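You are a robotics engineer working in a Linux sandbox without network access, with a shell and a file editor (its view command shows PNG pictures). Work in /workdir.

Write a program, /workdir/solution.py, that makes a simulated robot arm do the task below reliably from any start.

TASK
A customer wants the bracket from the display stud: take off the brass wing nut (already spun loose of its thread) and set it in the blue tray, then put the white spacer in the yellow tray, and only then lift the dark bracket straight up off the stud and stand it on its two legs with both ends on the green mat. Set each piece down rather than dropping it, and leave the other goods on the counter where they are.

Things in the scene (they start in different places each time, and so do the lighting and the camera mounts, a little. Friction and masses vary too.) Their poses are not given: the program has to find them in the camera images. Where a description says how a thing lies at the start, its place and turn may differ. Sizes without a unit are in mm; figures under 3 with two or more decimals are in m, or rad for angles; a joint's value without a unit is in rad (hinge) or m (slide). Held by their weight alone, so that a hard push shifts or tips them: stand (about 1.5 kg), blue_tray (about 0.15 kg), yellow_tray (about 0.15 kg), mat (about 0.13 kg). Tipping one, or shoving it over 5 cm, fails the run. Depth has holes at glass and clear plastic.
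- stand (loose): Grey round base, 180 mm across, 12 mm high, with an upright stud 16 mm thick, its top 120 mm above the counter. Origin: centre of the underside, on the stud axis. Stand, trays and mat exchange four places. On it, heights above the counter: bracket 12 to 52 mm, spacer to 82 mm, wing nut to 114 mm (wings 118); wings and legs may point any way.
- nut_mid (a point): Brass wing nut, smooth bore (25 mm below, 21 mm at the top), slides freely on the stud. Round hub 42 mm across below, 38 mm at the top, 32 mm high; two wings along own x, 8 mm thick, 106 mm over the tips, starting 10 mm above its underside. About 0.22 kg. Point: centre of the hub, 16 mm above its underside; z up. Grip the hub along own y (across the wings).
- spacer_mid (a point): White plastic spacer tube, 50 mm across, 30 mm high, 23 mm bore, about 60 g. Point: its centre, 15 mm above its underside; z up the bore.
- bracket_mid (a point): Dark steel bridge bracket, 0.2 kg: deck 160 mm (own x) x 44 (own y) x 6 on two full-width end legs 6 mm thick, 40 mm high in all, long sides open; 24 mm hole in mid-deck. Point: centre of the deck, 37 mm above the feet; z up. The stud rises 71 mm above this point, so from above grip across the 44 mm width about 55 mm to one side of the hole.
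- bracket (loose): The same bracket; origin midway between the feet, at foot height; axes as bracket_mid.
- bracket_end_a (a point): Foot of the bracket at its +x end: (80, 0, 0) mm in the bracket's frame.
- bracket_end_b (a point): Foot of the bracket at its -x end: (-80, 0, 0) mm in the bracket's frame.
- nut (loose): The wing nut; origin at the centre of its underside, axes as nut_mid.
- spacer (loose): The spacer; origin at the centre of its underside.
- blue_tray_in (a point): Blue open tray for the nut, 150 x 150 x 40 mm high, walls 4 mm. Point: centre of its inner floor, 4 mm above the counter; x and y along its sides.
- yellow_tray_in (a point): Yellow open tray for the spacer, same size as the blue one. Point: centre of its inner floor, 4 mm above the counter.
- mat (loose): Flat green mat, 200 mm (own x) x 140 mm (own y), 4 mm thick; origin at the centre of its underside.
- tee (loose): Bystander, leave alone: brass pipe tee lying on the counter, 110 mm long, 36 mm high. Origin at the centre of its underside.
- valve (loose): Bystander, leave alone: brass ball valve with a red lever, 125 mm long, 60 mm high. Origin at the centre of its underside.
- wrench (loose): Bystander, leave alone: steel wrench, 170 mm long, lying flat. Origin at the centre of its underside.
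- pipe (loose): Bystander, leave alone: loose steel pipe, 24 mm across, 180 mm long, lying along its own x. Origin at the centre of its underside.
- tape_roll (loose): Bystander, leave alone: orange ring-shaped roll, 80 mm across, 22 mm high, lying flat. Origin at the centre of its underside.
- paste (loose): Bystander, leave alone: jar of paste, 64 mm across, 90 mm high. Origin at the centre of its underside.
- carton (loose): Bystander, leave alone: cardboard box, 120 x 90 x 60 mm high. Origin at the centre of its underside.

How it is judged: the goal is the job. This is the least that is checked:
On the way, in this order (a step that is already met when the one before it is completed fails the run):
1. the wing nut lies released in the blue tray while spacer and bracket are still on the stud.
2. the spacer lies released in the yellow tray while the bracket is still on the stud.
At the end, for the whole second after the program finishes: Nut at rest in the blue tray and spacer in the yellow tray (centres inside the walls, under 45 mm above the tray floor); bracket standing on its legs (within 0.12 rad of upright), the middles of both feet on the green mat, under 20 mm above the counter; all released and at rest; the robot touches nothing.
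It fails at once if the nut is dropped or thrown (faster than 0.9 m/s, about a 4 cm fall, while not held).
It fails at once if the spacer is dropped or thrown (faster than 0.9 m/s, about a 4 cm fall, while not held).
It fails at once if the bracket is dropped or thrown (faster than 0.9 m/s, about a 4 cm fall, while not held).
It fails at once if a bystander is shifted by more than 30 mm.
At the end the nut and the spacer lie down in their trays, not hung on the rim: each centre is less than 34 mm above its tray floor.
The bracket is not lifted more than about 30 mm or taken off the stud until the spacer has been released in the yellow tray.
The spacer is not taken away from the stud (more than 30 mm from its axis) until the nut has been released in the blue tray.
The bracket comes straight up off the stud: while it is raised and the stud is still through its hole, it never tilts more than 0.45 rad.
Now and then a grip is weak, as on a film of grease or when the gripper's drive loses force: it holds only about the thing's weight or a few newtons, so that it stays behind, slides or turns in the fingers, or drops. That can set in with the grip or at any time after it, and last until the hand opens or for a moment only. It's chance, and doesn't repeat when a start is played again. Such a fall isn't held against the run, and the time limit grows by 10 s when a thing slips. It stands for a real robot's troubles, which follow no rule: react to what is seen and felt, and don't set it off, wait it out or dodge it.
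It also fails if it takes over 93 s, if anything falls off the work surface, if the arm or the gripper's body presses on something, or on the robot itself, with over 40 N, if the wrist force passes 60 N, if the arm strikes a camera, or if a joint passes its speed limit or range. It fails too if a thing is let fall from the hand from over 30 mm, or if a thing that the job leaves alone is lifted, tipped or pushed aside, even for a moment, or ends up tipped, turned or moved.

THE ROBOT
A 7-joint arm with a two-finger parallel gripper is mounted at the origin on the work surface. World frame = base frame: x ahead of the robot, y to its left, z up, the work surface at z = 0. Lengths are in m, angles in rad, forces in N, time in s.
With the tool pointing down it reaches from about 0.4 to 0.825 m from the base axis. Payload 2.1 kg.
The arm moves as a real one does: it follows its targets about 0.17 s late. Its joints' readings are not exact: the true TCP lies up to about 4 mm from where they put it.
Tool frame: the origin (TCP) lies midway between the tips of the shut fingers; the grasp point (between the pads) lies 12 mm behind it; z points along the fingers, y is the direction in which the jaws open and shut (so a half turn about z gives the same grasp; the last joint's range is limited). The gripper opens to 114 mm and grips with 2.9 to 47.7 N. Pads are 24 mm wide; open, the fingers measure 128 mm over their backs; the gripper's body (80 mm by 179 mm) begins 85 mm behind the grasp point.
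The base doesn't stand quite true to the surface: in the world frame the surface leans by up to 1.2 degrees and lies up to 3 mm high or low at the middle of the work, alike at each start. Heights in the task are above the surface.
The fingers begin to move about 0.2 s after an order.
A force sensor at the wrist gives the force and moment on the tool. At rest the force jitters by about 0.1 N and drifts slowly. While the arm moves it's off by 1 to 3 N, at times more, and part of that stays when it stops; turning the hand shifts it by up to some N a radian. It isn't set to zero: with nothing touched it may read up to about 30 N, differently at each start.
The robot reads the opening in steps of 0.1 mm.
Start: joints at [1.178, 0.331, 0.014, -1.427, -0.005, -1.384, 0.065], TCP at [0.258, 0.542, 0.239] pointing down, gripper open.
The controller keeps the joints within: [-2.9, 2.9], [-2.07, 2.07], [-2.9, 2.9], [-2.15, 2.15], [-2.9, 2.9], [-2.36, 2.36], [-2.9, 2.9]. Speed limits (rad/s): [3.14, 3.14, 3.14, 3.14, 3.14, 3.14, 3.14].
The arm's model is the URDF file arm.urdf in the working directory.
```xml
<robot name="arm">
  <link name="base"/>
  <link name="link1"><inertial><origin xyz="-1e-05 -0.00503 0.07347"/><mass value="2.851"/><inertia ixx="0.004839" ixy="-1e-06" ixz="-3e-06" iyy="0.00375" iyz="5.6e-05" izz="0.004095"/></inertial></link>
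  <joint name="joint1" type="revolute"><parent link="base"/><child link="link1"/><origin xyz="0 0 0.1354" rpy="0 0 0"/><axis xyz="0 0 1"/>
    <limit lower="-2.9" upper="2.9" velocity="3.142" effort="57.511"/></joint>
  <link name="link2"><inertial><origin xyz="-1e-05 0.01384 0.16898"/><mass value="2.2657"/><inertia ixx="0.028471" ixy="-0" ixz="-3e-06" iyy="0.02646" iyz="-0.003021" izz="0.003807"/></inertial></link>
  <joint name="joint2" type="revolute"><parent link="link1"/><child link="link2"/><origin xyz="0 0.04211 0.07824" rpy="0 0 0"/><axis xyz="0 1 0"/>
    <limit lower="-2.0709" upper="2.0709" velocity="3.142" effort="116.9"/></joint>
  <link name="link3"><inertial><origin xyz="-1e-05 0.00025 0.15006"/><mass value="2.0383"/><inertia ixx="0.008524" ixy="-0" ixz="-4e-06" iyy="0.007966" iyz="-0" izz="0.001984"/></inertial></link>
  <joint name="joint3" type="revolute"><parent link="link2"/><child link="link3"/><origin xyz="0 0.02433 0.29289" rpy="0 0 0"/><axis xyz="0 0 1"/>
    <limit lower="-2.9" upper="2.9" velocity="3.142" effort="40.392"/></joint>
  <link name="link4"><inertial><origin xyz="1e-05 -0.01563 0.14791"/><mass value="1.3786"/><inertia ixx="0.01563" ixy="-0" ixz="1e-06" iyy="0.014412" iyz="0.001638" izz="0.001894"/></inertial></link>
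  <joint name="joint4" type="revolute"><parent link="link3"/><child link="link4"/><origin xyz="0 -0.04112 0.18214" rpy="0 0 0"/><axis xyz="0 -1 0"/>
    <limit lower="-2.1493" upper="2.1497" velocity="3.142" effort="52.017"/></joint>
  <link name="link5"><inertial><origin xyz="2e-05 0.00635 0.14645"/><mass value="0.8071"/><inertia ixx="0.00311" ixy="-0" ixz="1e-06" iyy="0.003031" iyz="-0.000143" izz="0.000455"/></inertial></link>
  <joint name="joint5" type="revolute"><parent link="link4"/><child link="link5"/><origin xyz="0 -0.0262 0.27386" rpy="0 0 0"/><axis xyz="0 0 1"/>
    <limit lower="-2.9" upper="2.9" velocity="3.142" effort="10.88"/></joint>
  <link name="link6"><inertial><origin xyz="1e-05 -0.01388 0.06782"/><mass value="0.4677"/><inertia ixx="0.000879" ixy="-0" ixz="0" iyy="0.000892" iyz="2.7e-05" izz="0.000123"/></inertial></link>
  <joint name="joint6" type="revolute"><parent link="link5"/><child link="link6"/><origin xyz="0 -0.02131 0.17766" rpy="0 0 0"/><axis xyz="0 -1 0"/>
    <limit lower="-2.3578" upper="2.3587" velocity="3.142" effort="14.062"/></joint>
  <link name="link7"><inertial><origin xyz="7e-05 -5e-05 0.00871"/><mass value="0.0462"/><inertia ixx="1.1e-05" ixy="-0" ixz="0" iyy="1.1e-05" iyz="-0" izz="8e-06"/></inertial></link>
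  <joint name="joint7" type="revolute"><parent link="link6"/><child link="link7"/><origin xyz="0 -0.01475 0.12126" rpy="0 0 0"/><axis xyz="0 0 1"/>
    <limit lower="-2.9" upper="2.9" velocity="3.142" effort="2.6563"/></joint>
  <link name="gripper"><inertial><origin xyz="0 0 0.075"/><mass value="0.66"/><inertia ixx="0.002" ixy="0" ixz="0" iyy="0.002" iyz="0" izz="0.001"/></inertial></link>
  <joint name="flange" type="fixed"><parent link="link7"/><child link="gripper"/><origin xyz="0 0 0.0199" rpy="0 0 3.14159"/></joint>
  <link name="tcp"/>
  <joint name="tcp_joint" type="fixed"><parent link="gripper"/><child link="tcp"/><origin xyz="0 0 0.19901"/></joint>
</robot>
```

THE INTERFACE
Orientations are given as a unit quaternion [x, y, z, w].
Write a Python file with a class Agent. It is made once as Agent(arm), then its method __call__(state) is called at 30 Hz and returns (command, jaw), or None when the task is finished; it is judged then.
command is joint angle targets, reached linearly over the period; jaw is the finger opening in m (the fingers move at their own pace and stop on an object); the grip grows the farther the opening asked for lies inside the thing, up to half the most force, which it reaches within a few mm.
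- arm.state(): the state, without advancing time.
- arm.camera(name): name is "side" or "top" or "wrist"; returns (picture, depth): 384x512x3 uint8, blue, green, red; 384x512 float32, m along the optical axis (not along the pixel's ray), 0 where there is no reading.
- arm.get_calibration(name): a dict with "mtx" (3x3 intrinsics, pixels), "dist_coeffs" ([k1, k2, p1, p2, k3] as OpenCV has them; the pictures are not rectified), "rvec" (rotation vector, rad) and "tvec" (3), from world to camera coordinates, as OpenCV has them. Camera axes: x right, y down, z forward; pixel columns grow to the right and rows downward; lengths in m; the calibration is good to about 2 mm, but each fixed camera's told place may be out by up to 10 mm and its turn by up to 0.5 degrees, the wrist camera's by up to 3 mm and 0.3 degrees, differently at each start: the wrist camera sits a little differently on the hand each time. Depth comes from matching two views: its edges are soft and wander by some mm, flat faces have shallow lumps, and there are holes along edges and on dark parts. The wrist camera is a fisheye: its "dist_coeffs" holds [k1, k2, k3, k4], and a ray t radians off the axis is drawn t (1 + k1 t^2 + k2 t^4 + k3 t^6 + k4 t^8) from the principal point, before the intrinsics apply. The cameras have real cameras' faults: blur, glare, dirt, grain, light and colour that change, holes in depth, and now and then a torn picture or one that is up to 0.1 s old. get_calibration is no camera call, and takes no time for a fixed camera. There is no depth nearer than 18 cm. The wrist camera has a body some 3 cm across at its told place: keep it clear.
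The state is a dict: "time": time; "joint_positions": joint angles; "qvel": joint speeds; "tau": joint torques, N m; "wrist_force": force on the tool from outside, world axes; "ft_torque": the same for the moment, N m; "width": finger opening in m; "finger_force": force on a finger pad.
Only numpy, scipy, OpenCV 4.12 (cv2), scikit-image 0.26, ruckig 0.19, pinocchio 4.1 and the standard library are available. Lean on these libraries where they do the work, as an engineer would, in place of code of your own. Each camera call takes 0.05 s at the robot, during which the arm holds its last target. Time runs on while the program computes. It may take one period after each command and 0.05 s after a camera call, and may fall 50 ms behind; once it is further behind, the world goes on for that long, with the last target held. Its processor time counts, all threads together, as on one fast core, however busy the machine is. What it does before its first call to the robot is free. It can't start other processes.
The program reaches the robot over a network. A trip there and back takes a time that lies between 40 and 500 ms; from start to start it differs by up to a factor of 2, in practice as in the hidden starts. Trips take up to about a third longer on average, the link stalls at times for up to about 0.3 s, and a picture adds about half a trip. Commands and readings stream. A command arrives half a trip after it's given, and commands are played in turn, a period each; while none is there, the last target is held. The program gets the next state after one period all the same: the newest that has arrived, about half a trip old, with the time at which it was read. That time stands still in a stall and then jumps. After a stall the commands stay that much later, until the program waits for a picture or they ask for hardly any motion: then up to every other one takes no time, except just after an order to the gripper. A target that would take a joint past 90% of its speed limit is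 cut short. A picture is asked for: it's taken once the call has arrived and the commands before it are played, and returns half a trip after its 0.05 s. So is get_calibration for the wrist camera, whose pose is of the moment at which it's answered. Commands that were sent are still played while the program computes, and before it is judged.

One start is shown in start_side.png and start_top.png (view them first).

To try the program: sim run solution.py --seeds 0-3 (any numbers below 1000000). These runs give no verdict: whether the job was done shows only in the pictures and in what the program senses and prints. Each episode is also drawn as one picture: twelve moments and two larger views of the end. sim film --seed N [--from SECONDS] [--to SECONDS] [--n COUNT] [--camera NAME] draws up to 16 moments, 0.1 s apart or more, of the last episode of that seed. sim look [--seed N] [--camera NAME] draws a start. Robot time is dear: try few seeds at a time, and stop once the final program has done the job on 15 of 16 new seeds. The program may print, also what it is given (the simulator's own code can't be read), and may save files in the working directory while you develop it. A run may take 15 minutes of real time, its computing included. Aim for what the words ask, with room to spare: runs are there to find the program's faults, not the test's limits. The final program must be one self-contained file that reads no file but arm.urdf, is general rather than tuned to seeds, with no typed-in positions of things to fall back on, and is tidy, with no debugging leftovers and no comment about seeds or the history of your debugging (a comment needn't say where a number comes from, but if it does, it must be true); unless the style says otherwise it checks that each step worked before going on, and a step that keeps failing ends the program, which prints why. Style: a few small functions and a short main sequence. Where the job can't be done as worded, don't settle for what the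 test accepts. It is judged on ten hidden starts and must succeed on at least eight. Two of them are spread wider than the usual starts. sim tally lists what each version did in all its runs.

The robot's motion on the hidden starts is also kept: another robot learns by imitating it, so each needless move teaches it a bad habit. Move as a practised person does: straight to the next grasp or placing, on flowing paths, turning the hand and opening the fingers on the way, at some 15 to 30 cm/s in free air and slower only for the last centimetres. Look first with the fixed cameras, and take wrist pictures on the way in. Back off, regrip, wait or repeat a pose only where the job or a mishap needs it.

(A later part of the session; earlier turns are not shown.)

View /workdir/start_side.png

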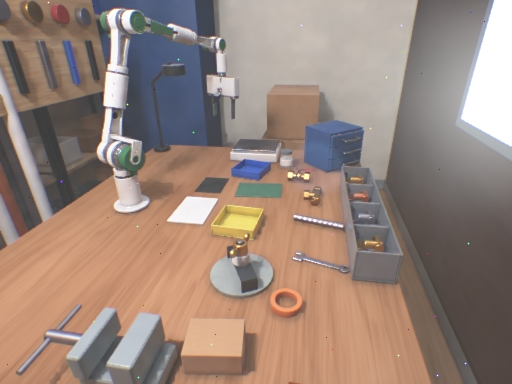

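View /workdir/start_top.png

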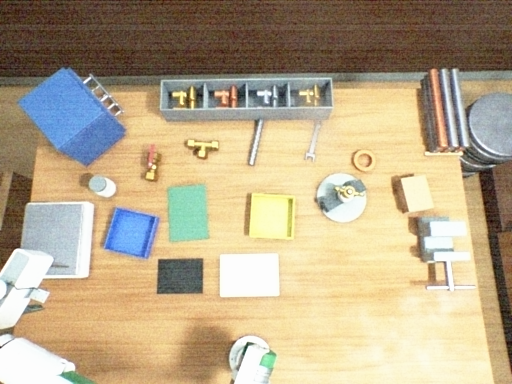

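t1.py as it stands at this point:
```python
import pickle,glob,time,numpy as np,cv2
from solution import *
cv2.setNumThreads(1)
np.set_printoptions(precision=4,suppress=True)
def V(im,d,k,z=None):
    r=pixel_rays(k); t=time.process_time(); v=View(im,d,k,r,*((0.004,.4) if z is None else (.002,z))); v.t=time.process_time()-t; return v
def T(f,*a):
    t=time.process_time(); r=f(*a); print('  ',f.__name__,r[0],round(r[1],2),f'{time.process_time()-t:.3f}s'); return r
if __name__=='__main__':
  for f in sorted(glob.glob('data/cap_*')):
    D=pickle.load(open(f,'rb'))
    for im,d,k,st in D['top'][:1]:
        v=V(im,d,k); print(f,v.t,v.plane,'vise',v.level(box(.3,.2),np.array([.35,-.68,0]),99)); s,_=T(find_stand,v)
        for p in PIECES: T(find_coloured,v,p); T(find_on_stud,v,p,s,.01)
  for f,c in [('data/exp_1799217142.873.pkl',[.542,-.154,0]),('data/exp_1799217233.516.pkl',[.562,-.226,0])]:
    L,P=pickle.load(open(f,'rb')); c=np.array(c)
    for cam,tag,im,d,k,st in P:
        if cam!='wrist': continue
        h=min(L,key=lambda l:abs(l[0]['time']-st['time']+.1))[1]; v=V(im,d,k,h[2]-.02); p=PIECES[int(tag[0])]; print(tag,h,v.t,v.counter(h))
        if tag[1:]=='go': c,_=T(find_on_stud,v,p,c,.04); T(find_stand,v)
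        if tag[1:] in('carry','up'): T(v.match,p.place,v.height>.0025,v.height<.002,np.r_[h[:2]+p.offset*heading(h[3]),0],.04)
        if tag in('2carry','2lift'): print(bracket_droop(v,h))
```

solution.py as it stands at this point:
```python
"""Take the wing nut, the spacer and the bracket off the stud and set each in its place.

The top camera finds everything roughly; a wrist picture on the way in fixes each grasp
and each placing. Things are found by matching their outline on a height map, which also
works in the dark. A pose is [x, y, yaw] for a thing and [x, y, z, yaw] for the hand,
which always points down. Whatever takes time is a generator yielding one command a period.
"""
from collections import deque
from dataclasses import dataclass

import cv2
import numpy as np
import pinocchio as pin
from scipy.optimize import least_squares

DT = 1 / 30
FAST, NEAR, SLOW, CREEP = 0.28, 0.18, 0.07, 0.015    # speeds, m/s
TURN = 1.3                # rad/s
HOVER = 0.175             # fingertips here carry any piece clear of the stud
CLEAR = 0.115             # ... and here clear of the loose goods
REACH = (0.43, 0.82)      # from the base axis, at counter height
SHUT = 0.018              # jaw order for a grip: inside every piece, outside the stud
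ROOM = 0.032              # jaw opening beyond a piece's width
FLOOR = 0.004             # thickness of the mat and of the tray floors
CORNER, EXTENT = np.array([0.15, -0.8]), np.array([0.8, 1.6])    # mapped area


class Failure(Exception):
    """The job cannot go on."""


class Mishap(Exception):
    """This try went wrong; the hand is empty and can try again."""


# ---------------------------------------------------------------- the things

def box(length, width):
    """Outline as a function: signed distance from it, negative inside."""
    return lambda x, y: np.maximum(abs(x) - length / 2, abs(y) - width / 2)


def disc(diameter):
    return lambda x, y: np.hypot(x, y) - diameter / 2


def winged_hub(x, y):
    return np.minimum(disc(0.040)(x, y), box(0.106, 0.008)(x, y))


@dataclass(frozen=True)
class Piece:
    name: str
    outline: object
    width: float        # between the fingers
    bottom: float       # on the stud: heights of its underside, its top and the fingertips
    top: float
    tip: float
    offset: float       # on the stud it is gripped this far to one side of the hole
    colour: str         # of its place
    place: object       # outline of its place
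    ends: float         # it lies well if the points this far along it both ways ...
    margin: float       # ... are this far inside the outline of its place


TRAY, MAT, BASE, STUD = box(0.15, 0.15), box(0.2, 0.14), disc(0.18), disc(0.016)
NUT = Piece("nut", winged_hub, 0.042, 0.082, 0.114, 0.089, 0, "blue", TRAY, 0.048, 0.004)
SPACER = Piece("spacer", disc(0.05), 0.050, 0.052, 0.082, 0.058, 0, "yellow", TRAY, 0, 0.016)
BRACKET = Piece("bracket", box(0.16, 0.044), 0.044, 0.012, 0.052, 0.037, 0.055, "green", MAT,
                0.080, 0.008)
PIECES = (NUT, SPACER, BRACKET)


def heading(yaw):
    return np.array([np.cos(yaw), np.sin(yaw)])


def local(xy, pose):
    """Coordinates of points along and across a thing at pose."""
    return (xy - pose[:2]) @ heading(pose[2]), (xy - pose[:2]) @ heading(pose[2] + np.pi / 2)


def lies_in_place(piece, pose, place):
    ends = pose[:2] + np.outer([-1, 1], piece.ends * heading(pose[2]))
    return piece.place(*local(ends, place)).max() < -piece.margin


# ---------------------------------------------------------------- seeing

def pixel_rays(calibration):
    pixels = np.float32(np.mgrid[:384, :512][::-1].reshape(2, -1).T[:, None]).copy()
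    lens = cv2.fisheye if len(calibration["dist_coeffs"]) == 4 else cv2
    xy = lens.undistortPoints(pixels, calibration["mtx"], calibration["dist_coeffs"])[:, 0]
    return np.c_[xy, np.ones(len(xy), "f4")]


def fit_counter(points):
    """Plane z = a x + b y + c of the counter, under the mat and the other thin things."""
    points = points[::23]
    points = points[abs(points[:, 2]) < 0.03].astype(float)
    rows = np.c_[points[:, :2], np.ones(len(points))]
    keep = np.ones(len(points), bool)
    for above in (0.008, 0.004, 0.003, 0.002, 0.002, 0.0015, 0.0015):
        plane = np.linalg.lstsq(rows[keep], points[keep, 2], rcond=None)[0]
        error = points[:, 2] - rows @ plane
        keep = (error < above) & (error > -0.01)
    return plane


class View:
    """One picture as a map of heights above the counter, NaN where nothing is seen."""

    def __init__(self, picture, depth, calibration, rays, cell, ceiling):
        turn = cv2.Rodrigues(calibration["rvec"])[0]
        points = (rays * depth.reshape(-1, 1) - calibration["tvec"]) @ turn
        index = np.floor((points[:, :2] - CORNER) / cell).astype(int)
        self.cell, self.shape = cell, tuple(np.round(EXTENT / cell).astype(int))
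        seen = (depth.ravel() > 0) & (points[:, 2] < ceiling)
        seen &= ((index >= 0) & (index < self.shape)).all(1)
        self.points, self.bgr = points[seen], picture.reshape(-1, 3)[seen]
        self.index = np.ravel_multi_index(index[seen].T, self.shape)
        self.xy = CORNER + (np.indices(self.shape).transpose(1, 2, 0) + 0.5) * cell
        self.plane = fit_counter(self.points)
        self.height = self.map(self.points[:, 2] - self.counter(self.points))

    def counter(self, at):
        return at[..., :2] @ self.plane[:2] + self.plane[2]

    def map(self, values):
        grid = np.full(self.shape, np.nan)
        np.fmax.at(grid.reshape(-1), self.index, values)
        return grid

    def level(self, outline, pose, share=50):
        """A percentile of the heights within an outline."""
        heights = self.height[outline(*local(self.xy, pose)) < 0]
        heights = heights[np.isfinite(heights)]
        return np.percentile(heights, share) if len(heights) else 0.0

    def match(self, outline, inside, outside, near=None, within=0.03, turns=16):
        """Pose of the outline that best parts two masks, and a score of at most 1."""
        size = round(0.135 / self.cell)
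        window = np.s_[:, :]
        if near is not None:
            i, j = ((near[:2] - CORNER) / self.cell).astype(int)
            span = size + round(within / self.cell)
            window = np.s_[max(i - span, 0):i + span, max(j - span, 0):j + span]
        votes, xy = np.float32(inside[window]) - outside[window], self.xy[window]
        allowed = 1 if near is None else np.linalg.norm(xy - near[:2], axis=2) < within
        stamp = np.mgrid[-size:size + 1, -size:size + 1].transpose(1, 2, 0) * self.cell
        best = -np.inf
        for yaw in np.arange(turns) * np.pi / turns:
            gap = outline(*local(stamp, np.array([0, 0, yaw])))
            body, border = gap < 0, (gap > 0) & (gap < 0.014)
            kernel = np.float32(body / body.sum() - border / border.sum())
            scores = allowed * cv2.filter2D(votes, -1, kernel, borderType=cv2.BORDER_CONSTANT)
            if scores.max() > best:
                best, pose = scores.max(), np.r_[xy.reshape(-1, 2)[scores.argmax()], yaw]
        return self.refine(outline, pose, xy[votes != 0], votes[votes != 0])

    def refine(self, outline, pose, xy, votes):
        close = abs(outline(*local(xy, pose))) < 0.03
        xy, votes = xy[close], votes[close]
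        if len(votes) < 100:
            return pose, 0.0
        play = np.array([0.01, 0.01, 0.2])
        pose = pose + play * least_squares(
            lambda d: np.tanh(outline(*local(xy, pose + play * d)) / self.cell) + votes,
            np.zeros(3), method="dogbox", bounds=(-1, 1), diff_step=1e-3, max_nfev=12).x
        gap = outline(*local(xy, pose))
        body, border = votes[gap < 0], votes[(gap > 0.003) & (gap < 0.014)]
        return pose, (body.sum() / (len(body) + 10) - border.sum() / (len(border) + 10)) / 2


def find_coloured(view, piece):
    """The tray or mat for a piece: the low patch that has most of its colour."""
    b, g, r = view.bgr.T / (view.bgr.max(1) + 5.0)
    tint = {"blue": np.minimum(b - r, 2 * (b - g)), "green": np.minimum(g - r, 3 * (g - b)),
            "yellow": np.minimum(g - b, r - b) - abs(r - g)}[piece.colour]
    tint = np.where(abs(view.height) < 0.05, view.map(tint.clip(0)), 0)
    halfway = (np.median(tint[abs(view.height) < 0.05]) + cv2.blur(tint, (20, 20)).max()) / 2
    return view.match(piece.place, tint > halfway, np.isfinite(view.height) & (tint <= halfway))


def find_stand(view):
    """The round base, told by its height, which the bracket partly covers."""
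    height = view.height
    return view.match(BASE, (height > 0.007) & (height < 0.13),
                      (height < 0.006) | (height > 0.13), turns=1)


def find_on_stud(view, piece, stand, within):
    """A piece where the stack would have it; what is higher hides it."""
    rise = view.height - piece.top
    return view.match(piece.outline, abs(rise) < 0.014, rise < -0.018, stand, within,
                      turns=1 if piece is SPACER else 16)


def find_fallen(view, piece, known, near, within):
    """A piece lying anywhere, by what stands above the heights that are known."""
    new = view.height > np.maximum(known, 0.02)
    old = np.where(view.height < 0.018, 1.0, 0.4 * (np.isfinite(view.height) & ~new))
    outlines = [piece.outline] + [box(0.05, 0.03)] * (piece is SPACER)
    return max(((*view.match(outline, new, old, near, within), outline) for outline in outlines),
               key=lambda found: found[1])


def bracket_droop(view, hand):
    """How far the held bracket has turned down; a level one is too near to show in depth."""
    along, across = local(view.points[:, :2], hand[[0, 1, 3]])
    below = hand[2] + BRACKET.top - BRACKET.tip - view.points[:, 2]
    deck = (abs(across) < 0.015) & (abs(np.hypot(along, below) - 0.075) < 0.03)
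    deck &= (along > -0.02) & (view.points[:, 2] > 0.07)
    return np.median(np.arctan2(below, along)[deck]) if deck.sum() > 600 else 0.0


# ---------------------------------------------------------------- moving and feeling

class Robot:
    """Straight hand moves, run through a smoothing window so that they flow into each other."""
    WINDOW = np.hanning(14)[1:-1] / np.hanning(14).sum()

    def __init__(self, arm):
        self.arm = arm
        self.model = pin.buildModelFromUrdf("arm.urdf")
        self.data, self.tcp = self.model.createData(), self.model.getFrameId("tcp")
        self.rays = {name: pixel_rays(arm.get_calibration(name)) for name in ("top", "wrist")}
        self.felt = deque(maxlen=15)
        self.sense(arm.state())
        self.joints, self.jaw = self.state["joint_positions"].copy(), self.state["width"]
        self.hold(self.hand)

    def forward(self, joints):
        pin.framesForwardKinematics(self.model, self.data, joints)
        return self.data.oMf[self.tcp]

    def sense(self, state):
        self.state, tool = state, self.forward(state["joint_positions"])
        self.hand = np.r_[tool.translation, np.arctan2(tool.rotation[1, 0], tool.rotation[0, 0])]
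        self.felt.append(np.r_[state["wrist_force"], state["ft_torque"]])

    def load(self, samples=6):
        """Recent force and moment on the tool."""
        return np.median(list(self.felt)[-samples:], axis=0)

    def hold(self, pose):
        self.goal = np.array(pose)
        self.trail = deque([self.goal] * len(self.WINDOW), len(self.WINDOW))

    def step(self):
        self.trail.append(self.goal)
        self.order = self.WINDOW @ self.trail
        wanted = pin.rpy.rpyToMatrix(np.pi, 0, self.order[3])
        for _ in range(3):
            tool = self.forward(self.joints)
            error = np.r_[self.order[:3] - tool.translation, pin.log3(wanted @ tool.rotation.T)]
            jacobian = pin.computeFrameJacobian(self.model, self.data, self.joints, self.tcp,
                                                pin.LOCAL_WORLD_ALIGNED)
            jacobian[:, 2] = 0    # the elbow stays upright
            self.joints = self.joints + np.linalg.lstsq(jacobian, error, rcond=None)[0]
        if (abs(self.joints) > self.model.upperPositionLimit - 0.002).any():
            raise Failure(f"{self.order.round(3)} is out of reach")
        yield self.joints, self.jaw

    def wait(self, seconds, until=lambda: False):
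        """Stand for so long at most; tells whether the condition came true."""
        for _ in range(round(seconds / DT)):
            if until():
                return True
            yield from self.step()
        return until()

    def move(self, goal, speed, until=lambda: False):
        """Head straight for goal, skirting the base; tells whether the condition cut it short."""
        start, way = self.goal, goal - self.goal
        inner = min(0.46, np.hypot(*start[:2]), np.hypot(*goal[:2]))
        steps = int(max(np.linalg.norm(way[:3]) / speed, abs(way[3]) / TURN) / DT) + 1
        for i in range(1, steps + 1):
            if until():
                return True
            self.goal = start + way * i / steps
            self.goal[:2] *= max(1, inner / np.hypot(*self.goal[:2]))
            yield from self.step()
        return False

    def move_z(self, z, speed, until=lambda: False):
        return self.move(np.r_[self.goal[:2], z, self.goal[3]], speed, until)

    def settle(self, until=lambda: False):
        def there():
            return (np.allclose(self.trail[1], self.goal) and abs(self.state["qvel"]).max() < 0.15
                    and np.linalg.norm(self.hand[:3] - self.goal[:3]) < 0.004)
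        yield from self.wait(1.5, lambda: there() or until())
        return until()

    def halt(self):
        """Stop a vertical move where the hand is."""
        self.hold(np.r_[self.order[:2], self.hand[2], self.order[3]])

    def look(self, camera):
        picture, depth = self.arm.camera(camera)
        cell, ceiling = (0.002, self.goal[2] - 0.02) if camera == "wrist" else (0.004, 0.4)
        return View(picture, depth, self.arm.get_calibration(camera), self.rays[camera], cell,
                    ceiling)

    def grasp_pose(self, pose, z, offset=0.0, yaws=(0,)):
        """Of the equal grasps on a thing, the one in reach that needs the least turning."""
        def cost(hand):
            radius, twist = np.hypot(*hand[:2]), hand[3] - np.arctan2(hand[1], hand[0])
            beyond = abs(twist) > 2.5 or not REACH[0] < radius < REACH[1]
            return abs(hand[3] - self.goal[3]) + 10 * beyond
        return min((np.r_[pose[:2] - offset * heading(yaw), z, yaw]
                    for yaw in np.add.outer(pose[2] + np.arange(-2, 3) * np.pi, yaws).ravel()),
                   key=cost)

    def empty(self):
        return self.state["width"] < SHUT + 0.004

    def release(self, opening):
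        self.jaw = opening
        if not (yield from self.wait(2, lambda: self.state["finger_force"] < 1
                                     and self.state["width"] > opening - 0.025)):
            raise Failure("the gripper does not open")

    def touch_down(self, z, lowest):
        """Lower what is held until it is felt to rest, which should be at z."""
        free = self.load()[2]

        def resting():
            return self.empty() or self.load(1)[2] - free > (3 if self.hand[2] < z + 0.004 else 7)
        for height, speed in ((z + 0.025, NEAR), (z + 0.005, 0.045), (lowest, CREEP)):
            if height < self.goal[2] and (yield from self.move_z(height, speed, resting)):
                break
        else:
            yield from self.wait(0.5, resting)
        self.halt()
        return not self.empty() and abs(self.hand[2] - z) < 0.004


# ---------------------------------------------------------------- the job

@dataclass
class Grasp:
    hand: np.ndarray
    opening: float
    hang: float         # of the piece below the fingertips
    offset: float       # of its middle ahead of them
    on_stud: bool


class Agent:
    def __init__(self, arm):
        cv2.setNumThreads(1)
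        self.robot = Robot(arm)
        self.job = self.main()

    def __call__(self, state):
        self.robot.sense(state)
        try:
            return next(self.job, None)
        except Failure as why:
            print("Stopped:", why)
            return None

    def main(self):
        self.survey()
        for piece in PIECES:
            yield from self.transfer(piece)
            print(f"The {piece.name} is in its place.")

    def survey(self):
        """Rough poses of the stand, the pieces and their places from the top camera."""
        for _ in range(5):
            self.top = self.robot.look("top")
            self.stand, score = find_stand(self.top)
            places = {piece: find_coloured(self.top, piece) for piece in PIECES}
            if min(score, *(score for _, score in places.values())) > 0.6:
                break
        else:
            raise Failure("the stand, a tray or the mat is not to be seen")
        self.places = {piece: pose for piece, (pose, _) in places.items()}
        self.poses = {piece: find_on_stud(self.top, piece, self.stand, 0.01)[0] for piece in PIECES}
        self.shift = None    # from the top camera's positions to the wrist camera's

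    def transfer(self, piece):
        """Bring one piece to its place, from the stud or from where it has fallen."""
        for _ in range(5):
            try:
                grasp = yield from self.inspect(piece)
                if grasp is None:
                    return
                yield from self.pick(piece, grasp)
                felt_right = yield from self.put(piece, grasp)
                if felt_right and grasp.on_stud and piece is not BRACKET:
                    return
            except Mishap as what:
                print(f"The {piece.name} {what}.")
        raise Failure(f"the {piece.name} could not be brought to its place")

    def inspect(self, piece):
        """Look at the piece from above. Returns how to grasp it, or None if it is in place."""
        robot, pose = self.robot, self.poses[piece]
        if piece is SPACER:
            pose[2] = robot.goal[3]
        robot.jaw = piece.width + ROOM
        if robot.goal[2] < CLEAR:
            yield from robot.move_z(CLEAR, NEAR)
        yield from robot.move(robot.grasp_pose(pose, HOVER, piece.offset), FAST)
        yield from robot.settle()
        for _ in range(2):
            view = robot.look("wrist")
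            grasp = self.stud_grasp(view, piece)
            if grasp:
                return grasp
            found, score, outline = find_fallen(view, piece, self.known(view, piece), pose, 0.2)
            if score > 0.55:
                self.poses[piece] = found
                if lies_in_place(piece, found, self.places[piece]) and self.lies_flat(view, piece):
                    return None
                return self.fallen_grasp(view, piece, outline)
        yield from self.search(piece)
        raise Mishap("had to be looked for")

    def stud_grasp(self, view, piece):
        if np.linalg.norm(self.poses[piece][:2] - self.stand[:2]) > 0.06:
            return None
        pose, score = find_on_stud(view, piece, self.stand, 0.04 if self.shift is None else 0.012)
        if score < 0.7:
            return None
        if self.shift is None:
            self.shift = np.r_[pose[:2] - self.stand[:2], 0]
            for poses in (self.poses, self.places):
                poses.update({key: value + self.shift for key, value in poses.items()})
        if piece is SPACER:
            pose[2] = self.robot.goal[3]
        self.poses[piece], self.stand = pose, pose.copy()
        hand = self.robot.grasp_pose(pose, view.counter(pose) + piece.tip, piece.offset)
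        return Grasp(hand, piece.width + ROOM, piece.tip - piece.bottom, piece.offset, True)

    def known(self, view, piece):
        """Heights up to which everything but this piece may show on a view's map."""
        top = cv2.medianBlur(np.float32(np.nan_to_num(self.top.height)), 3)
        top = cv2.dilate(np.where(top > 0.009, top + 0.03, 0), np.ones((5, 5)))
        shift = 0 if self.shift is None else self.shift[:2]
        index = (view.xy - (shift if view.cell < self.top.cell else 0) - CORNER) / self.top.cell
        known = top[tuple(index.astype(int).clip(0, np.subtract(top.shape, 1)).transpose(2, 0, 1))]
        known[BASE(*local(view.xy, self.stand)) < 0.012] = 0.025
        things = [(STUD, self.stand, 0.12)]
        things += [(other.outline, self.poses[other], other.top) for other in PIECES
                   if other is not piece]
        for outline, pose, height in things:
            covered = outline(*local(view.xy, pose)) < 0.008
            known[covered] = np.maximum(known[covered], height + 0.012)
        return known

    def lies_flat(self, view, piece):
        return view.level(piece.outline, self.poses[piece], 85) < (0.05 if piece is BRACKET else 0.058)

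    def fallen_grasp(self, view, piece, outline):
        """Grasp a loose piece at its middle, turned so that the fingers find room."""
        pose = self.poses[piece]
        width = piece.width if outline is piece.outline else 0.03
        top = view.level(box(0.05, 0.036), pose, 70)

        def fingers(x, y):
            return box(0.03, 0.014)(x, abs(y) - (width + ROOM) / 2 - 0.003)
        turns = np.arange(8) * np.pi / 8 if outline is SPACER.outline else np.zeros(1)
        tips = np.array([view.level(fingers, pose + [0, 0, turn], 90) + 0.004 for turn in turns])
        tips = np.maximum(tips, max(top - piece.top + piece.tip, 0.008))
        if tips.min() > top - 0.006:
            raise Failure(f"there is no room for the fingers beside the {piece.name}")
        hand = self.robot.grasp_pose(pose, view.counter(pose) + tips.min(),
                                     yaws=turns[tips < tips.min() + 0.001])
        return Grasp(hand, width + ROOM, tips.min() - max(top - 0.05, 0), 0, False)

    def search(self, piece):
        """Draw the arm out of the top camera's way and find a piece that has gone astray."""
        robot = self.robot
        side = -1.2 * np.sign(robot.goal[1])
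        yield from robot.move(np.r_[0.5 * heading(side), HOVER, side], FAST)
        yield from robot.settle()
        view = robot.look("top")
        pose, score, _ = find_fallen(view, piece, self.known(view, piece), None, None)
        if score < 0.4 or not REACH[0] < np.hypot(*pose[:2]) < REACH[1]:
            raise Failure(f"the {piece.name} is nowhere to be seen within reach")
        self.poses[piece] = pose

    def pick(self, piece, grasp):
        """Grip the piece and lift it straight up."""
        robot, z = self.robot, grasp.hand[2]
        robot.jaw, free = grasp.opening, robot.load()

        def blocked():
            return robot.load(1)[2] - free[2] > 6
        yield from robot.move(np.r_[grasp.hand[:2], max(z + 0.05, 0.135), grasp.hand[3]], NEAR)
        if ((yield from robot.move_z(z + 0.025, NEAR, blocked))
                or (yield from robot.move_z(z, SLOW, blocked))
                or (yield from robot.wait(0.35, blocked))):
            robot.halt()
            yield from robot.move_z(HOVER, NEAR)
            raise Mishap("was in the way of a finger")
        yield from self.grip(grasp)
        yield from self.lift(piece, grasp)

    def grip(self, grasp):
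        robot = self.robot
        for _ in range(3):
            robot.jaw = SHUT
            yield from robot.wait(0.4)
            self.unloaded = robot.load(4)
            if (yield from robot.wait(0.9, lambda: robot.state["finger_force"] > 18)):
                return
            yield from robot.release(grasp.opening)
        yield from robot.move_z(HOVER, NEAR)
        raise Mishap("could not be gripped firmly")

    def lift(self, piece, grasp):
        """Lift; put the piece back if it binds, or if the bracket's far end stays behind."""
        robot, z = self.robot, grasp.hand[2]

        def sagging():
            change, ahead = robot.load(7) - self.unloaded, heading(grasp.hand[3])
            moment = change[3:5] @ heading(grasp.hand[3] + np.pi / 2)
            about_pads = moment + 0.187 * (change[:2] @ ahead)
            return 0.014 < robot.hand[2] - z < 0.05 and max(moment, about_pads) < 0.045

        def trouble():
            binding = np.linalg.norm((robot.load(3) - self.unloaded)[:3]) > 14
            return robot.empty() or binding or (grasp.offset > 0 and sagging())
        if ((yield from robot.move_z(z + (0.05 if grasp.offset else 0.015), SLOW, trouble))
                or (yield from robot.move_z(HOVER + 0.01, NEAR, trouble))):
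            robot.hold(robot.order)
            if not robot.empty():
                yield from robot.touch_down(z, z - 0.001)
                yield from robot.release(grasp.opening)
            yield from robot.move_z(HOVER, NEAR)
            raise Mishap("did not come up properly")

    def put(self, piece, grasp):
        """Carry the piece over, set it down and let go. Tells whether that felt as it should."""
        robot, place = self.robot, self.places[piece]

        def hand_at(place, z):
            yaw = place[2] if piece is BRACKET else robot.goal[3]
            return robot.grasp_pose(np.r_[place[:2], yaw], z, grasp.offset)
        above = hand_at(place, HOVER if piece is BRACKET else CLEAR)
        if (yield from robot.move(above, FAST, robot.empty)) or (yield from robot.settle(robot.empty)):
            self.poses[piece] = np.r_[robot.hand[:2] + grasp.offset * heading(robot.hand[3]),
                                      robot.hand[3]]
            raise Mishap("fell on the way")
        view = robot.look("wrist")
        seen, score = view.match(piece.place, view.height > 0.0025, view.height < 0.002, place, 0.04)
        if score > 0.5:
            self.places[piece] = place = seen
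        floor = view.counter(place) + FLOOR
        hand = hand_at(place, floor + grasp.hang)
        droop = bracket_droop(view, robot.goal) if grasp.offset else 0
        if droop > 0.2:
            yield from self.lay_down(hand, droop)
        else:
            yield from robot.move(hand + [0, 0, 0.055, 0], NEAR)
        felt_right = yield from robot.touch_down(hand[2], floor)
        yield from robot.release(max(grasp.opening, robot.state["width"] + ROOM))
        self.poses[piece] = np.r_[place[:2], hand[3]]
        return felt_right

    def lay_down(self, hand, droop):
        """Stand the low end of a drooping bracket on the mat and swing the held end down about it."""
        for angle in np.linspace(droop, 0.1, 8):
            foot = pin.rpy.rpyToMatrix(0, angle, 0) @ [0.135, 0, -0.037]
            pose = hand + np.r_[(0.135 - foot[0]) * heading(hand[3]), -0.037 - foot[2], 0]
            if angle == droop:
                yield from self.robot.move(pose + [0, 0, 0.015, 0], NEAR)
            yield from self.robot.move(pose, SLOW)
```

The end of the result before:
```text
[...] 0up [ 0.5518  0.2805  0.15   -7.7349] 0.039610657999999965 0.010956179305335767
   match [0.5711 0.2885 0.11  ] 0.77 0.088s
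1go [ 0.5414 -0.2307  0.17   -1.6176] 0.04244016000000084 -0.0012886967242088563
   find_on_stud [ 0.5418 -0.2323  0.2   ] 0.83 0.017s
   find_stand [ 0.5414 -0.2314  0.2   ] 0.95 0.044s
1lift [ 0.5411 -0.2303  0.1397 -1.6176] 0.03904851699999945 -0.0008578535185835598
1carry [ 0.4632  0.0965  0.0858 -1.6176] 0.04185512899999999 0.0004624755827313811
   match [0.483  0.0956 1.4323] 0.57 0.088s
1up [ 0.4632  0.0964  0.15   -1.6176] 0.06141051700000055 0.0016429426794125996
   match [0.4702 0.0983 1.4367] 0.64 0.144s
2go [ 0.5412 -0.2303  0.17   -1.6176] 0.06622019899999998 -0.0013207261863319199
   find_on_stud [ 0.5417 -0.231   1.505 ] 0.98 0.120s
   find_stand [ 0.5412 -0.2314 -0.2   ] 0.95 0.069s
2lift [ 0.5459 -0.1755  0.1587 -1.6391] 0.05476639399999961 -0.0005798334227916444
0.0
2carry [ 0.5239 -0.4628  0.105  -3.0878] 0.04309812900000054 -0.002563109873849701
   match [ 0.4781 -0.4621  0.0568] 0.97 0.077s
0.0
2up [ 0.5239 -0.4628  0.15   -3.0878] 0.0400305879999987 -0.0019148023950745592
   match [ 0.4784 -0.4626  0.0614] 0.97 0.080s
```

```bash
cd /workdir; cat > t2.py <<'E'
from t1 import *
def col(h,lo,hi):
    o=cv2.applyColorMap((np.nan_to_num(np.clip((h-lo)/(hi-lo),0,1))*255).astype('u1'),cv2.COLORMAP_TURBO); o[np.isnan(h)]=0; return o
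def crop(v,c,a,r=.17):
    i,j=((c[:2]-CORNER)/v.cell).astype(int); n=int(r/v.cell); a=np.pad(a,((n,n),(n,n),(0,0))); return cv2.resize(a[i:i+2*n,j:j+2*n],(400,400),interpolation=0)
if __name__=='__main__':
  o=[]
  for f in sorted(glob.glob('data/cap_*'))[:2]:
    D=pickle.load(open(f,'rb')); v=V(*D['top'][0][:3]); s,_=find_stand(v); o.append(crop(v,s,col(v.height,-.005,.02)))
    b,g,r=v.bgr.T/(v.bgr.max(1)+5.); o.append(crop(v,find_coloured(v,SPACER)[0],col(v.map(np.minimum(g-b,r-b)-abs(r-g)),-.2,.7)))
  for f in ['data/exp_1799217142.873.pkl','data/exp_1799217233.516.pkl']:
    L,P=pickle.load(open(f,'rb'))
    for cam,tag,im,d,k,st in P:
        if cam!='wrist' or tag[1:] not in('carry','up'): continue
        h=min(L,key=lambda l:abs(l[0]['time']-st['time']+.1))[1]; v=V(im,d,k,h[2]-.02); p=PIECES[int(tag[0])]
        o.append(crop(v,h[:2]+p.offset*heading(h[3]),col(v.height,-.003,.008 if p is BRACKET else .045)))
  cv2.imwrite('m.png',np.vstack([np.hstack(o[i:i+4]) for i in range(0,16,4)]))
E
python3 t2.py
```

View /workdir/m.png

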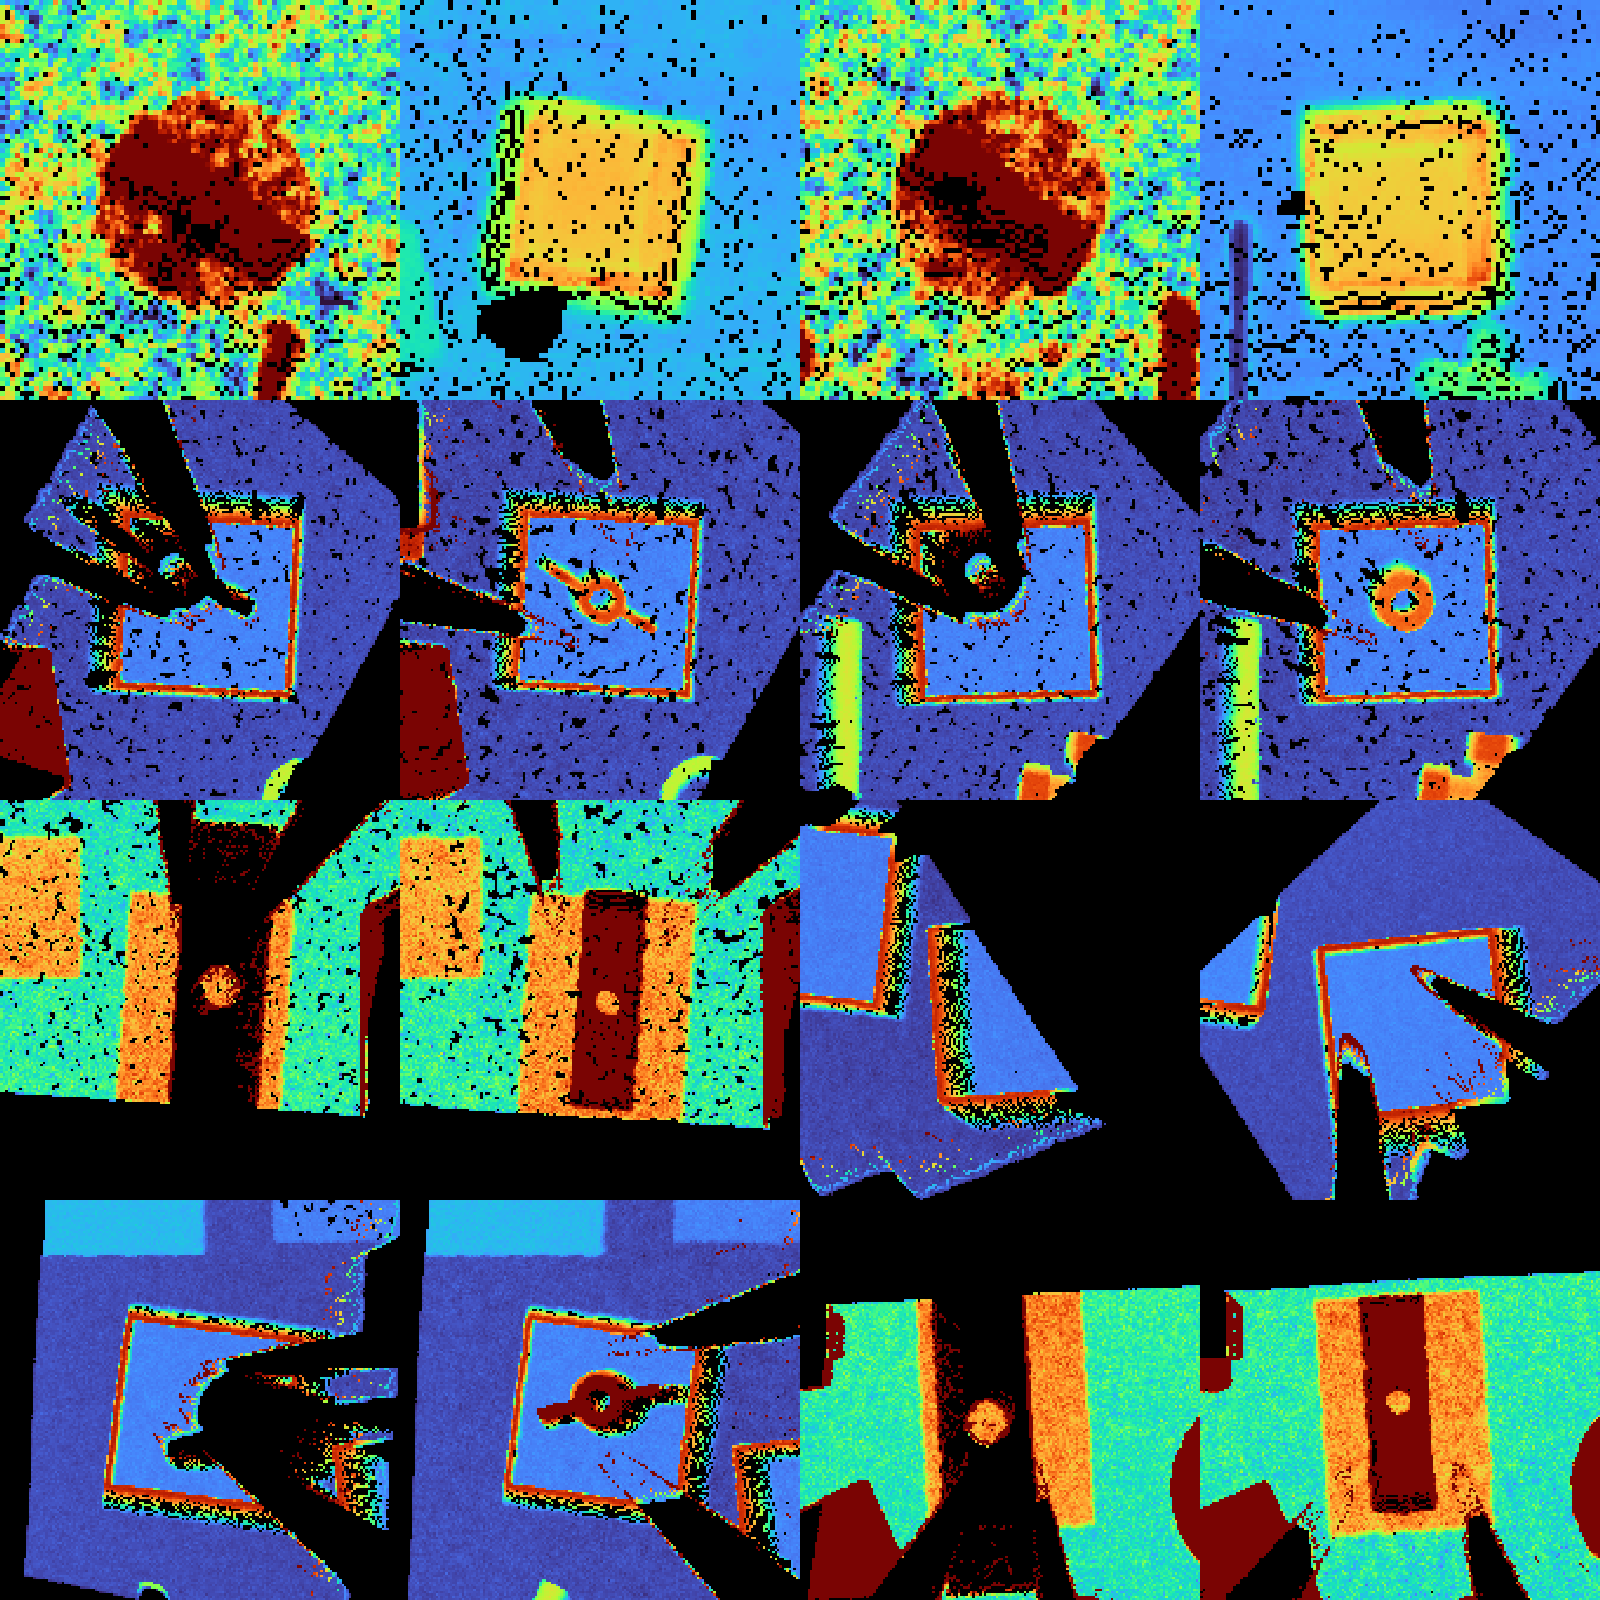

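```bash
cd /workdir; python3 - <<'E'
s=open('solution.py').read()
a=s.index('def fit_counter'); b=s.index('def find_fallen')
s=s[:a]+'''def fit_counter(points, tolerance):
    """Plane z = a x + b y + c of the counter, under the mat and the other thin things."""
    points = points[::23]
    points = points[abs(points[:, 2]) < 0.03].astype(float)
    rows = np.c_[points[:, :2], np.ones(len(points))]
    keep = np.ones(len(points), bool)
    for slack in (0.006, 0.003, 0.001, 0, 0, 0):
        plane = np.linalg.lstsq(rows[keep], points[keep, 2], rcond=None)[0]
        error = points[:, 2] - rows @ plane
        keep = (error < tolerance + slack) & (error > -3 * tolerance - slack)
    return plane


class Camera:
    """Turns pictures into maps with square cells of the given size."""

    def __init__(self, name, calibration, cell):
        self.name, self.cell = name, cell
        pixels = np.float32(np.mgrid[:384, :512][::-1].reshape(2, -1).T[:, None]).copy()
        lens = cv2.fisheye if name == "wrist" else cv2
        xy = lens.undistortPoints(pixels, calibration["mtx"], calibration["dist_coeffs"])[:, 0]
        self.rays = np.c_[xy, np.ones(len(xy), "f4")]
        self.xy = CORNER + (np.dstack(np.indices(np.round(EXTENT / cell).astype(int))) + 0.5) * cell

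    def view(self, picture, depth, calibration, ceiling):
        seen = depth > 0
        if self.name == "wrist":    # drop the points that float at steep edges
            around = np.ones((3, 3))
            seen &= cv2.dilate(depth, around) - cv2.erode(np.where(seen, depth, 9), around) < 0.03
        turn = np.float32(cv2.Rodrigues(calibration["rvec"])[0])
        points = (self.rays * depth.reshape(-1, 1) - np.float32(calibration["tvec"])) @ turn
        seen = seen.ravel() & (points[:, 2] < ceiling)
        for axis in (0, 1):
            seen &= abs(points[:, axis] - CORNER[axis] - EXTENT[axis] / 2) < 0.499 * EXTENT[axis]
        return View(points[seen], picture.reshape(-1, 3)[seen], self.xy, self.cell)


class View:
    """One picture as a map of heights above the counter, NaN where nothing is seen."""

    def __init__(self, points, bgr, xy, cell):
        self.points, self.bgr, self.xy, self.cell = points, bgr, xy, cell
        self.index = np.ravel_multi_index(self.cells(points).T, xy.shape[:2])
        self.plane = fit_counter(points, 0.002 if cell < 0.003 else 0.006)
        self.height = self.map(points[:, 2] - self.counter(points))

    def cells(self, at):
        return ((at[..., :2] - CORNER) / self.cell).astype(int)

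    def counter(self, at):
        return at[..., :2] @ self.plane[:2] + self.plane[2]

    def map(self, values):
        grid = np.full(self.xy.shape[:2], np.nan)
        np.fmax.at(grid.reshape(-1), self.index, values)
        return grid

    def around(self, at, radius):
        return tuple(slice(max(i - int(radius / self.cell), 0), i + int(radius / self.cell) + 1)
                     for i in self.cells(at))

    def level(self, outline, pose, share):
        """A percentile of the heights within an outline."""
        window = self.around(pose, 0.1)
        heights = self.height[window][outline(*local(self.xy[window], pose)) < 0]
        return np.nanpercentile(heights, share) if np.isfinite(heights).any() else 0.0

    def match(self, outline, inside, outside, near, within, turns):
        """Pose of the outline that best parts two masks, and a score of at most 1."""
        size = int(0.12 / self.cell)
        stamp = np.dstack(np.mgrid[-size:size + 1, -size:size + 1]) * self.cell
        window = self.around(near, within + 0.12)
        votes, xy = np.float32(inside[window]) - np.float32(outside[window]), self.xy[window]
        allowed, best = np.linalg.norm(xy - near[:2], axis=2) < within, -np.inf
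        for yaw in near[2] + np.arange(turns) * np.pi / turns:
            gap = outline(*local(stamp, np.array([0, 0, yaw])))
            kernel = np.float32(-np.sign(gap) * (gap < BORDER))
            scores = cv2.filter2D(votes, -1, kernel, borderType=cv2.BORDER_CONSTANT)[allowed]
            if scores.max() > best:
                best, pose = scores.max(), np.r_[xy[allowed][scores.argmax()], yaw]
        close = (outline(*local(xy, pose)) < 2 * BORDER) & (votes != 0)
        return self.refine(outline, pose, xy[close], votes[close])

    def refine(self, outline, pose, xy, votes):
        edge = abs(outline(*local(xy, pose))) < BORDER
        if edge.sum() < 50:
            return pose, 0.0
        play = np.array([0.01, 0.01, 0.2])
        pose = pose + play * least_squares(
            lambda d: np.tanh(outline(*local(xy[edge], pose + play * d)) / self.cell) + votes[edge],
            np.zeros(3), method="dogbox", bounds=(-1, 1), max_nfev=10).x
        gap = outline(*local(xy, pose))
        body, border = votes[gap < 0], votes[(gap > 0.004) & (gap < BORDER)]
        return pose, (body.sum() / (len(body) + 10) - border.sum() / (len(border) + 10)) / 2


def find_coloured(view, piece):
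    """The tray or mat for a piece: the low patch that has most of its colour."""
    b, g, r = view.bgr.T / (view.bgr.max(1) + 5.0)
    tint = {"blue": np.minimum(b - r, 2 * (b - g)), "green": np.minimum(g - r, 3 * (g - b)),
            "yellow": np.minimum(g, r) - b - abs(r - g)}[piece.colour]
    low = abs(view.height) < 0.045
    tint = np.where(low, view.map(tint.clip(0)), 0)
    patches = cv2.blur(tint, (25, 25))
    enough = (np.median(tint[low]) + 1.2 * patches.max()) / 2
    near = np.r_[view.xy.reshape(-1, 2)[patches.argmax()], 0]
    return view.match(piece.place, tint > enough, low & (tint <= enough), near, 0.07, 12)


def find_place(view, piece, near):
    """The same from close by: a tray by its rim, the mat by its thickness."""
    if piece.place is MAT:
        return view.match(MAT, abs(view.height - 0.005) < 0.003, view.height < 0.002, near, 0.04, 1)
    return view.match(rim, abs(view.height - 0.04) < 0.007, view.height < 0.025, near, 0.04, 1)


def find_stand(view):
    """The round base, which the stack partly covers."""
    height = view.height
    base, stack = abs(height - 0.013) < 0.006, abs(height - 0.08) < 0.05
    return view.match(BASE, base + 0.5 * stack, (height < 0.006) | (height > 0.13), MIDDLE, 1, 1)


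def find_on_stud(view, piece, stand, within):
    """A piece where the stack would have it; what is higher hides it."""
    rise = view.height - piece.top
    return view.match(piece.outline, abs(rise) < 0.014, rise < -0.018, stand, within,
                      1 if piece is SPACER else 12)


'''+s[b:]
a=s.index('def pixel_rays'); b=s.index('def fit_counter'); s=s[:a]+s[b:]
s=s.replace('''# mapped area
''','''# mapped area
MIDDLE = np.r_[CORNER + EXTENT / 2, 0]
BORDER = 0.014            # width of the strip round an outline that should be free
''')
s=s.replace('''@dataclass(frozen=True)''','''def rim(x, y):
    return abs(box(0.146, 0.146)(x, y)) - 0.003


@dataclass(frozen=True)''')
s=s.replace("view.match(outline, new, old, near, within)","view.match(outline, new, old, near, within, 12)")
s=s.replace('''        self.rays = {name: pixel_rays(arm.get_calibration(name)) for name in ("top", "wrist")}
''','''        self.cameras = {name: Camera(name, arm.get_calibration(name), cell)
                        for name, cell in (("top", 0.004), ("wrist", 0.002))}
''')
a=s.index('    def look'); b=s.index('    def grasp_pose')
s=s[:a]+'''    def look(self, name):
        ceiling = self.goal[2] - 0.01 if name == "wrist" else 0.4
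        return self.cameras[name].view(*self.arm.camera(name), self.arm.get_calibration(name),
                                       ceiling)

'''+s[b:]
s=s.replace("view.match(piece.place, view.height > 0.0025, view.height < 0.002, place, 0.04)","find_place(view, piece, place)")
s=s.replace("piece), None, None)","piece), MIDDLE, 1)")
s=s.replace("view.points[:, 2] > 0.07)","view.points[:, 2] > 0.07)")
open('solution.py','w').write(s)
t=open('t1.py').read()
t=t.replace("r=pixel_rays(k); t=time.process_time(); v=View(im,d,k,r,*((0.004,.4) if z is None else (.002,z)))","c=Camera('top',k,.004) if z is None else Camera('wrist',k,.002); t=time.process_time(); v=c.view(im,d,k,z or .4)")
t=t.replace("T(v.match,p.place,v.height>.0025,v.height<.002,np.r_[h[:2]+p.offset*heading(h[3]),0],.04)","T(find_place,v,p,np.r_[h[:2]+p.offset*heading(h[3]),0 if 1 else 0])").replace("; T(find_stand,v)\n","\n")
open('t1.py','w').write(t)
E
OMP_NUM_THREADS=1 python3 t1.py
```

```text
data/cap_1799216568.784.pkl 0.028001273999999965 [0.0001 0.0024 0.008 ] vise 0.11580436547414577
   find_stand [ 0.5473 -0.1051  0.2   ] 0.73 0.036s
   find_coloured [0.5593 0.3156 0.1534] 0.95 0.048s
   find_on_stud [ 0.546  -0.1038  2.3307] 0.67 0.026s
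   find_coloured [ 0.4676 -0.413   1.4196] 0.83 0.037s
   find_on_stud [ 0.5468 -0.1036  0.4   ] 0.74 0.011s
   find_coloured [0.4884 0.1295 0.066 ] 0.92 0.047s
   find_on_stud [ 0.5478 -0.1021  0.9653] 0.93 0.034s
data/cap_1799216569.720.pkl 0.028016132000000082 [ 0.0015  0.0155 -0.0046] vise 0.11606647757839755
   find_stand [ 0.5386 -0.1561 -0.2   ] 0.79 0.037s
   find_coloured [ 0.4947 -0.4428 -0.0902] 0.93 0.055s
   find_on_stud [ 0.5357 -0.1575  0.9659] 0.77 0.036s
   find_coloured [0.6108 0.1284 0.0295] 0.66 0.052s
   find_on_stud [ 0.5373 -0.1561 -0.4   ] 0.7 0.013s
   find_coloured [ 0.3544  0.4413 -0.0675] 0.92 0.039s
   find_on_stud [ 0.5389 -0.1579  0.9143] 0.87 0.024s
data/cap_1799216570.114.pkl 0.02015842900000031 [0.0056 0.0096 0.0006] vise 0.11635644583710489
   find_stand [ 0.5598 -0.2299  0.2   ] 0.69 0.030s
   find_coloured [0.5745 0.2877 0.0073] 0.96 0.046s
   find_on_stud [ 0.5532 -0.229   1.4546] 0.78 0.034s
   find_coloured [0.4838 0.0997 1.4366] 0.92 0.039s
   find_on_stud [ 0.5551 -0.231   0.4   ] 0.72 0.009s
   find_coloured [ 0.4905 -0.4626  0.0667] 0.87 0.036s
   find_on_stud [ 0.5562 -0.2309  1.5098] 0.87 0.023s
data/cap_1799216572.454.pkl 0.02827199200000008 [0.0009 0.0095 0.0031] vise 0.11721415886292957
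   find_stand [0.6169 0.1217 0.2   ] 0.78 0.025s
   find_coloured [0.4206 0.3967 1.3284] 0.95 0.034s
   find_on_stud [0.6102 0.122  1.6012] 0.67 0.023s
   find_coloured [ 0.6491 -0.2324 -0.0798] 0.68 0.035s
   find_on_stud [0.6128 0.1256 0.    ] 0.7 0.010s
   find_coloured [ 0.4457 -0.4557  0.0089] 0.9 0.036s
   find_on_stud [0.6136 0.1211 1.4338] 0.9 0.023s
0go [ 0.542  -0.154   0.17    0.9448] 0.026847501999999857 0.001606887533257478
   find_on_stud [ 0.5396 -0.172   1.0343] 0.96 0.059s
0lift [ 0.5387 -0.1725  0.1436  1.0417] 0.023168650000000124 0.0015616274678901987
0carry [ 0.4906 -0.4595  0.087   1.0417] 0.035392654999999884 -0.0005437065935075609
   find_place [ 0.4949 -0.424  -0.0451] 0.38 0.036s
0up [ 0.4906 -0.4594  0.15    1.0416] 0.036737887000000136 1.938735588498646e-05
   find_place [ 0.521  -0.4349 -0.0039] -0.01 0.050s
1go [ 0.5388 -0.1725  0.17    0.9311] 0.03637532499999985 0.0013713810702588804
   find_on_stud [ 0.538  -0.1719  1.2343] 0.97 0.025s
1lift [ 0.5377 -0.1721  0.1424  0.9311] 0.03769389700000003 0.0015624215143840443
1carry [0.6079 0.1094 0.086  0.9311] 0.03450766500000002 0.003986108961380068
   find_place [0.6141 0.1117 0.0385] 0.95 0.035s
1up [0.6078 0.1094 0.15   0.9311] 0.0352487560000001 0.004547590048796982
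   find_place [0.613  0.1383 0.0359] 0.37 0.046s
2go [ 0.5376 -0.1722  0.17    0.9311] 0.03532540500000003 0.0016194698164361608
   find_on_stud [ 0.5374 -0.1714  4.046 ] 0.98 0.088s
2lift [ 0.5034 -0.2152  0.1616  0.9025] 0.021909200000000073 0.0010798158972941496
0.0
2carry [ 0.2951  0.4252  0.105  -0.0647] 0.020302318000000152 0.00500618925801685
   find_place [ 0.3608  0.4238 -0.0701] 0.97 0.021s
0.0
2up [ 0.2951  0.4252  0.15   -0.0647] 0.02224629999999994 0.005890373817362534
   find_place [ 0.3608  0.4251 -0.0635] 0.96 0.023s
0go [ 0.562  -0.226   0.17   -1.5313] 0.023954290999999905 -0.0009130509179675346
   find_on_stud [ 0.5417 -0.2308  0.8238] 0.71 0.069s
0lift [ 0.5414 -0.2306  0.1412 -7.7353] 0.031821345 -0.0005503370324436382
0carry [ 0.5518  0.2805  0.087  -7.7353] 0.025374661999999937 0.0028282984892959756
   find_place [ 0.5606  0.252  -0.0141] 0.34 0.024s
0up [ 0.5518  0.2805  0.15   -7.7349] 0.023998049999999438 0.010965347309449282
   find_place [0.5351 0.265  0.0018] 0.0 0.030s
1go [ 0.5414 -0.2307  0.17   -1.6176] 0.024684860000000697 -0.0012530613649344268
   find_on_stud [ 0.5417 -0.2334  0.6238] 0.88 0.020s
1lift [ 0.5411 -0.2303  0.1397 -1.6176] 0.023090309999999725 -0.0008208576919373819
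1carry [ 0.4632  0.0965  0.0858 -1.6176] 0.022652671000000346 0.0005571078367824815
   find_place [0.4427 0.0632 0.0037] 0.01 0.027s
1up [ 0.4632  0.0964  0.15   -1.6176] 0.024866161000000275 0.0017550541987721119
   find_place [ 0.437   0.073  -0.0007] 0.0 0.031s
2go [ 0.5412 -0.2303  0.17   -1.6176] 0.025227210999999805 -0.0012726761868910835
   find_on_stud [ 0.5417 -0.231   1.5054] 0.98 0.061s
2lift [ 0.5459 -0.1755  0.1587 -1.6391] 0.022674809999999823 -0.0005277318700065241
0.0
2carry [ 0.5239 -0.4628  0.105  -3.0878] 0.022793410000000236 -0.0025586603935735816
   find_place [ 0.4779 -0.4621  0.0571] 0.97 0.024s
0.0
2up [ 0.5239 -0.4628  0.15   -3.0878] 0.02443904099999994 -0.0018623401726644028
   find_place [ 0.4786 -0.4626  0.0616] 0.98 0.026s
```

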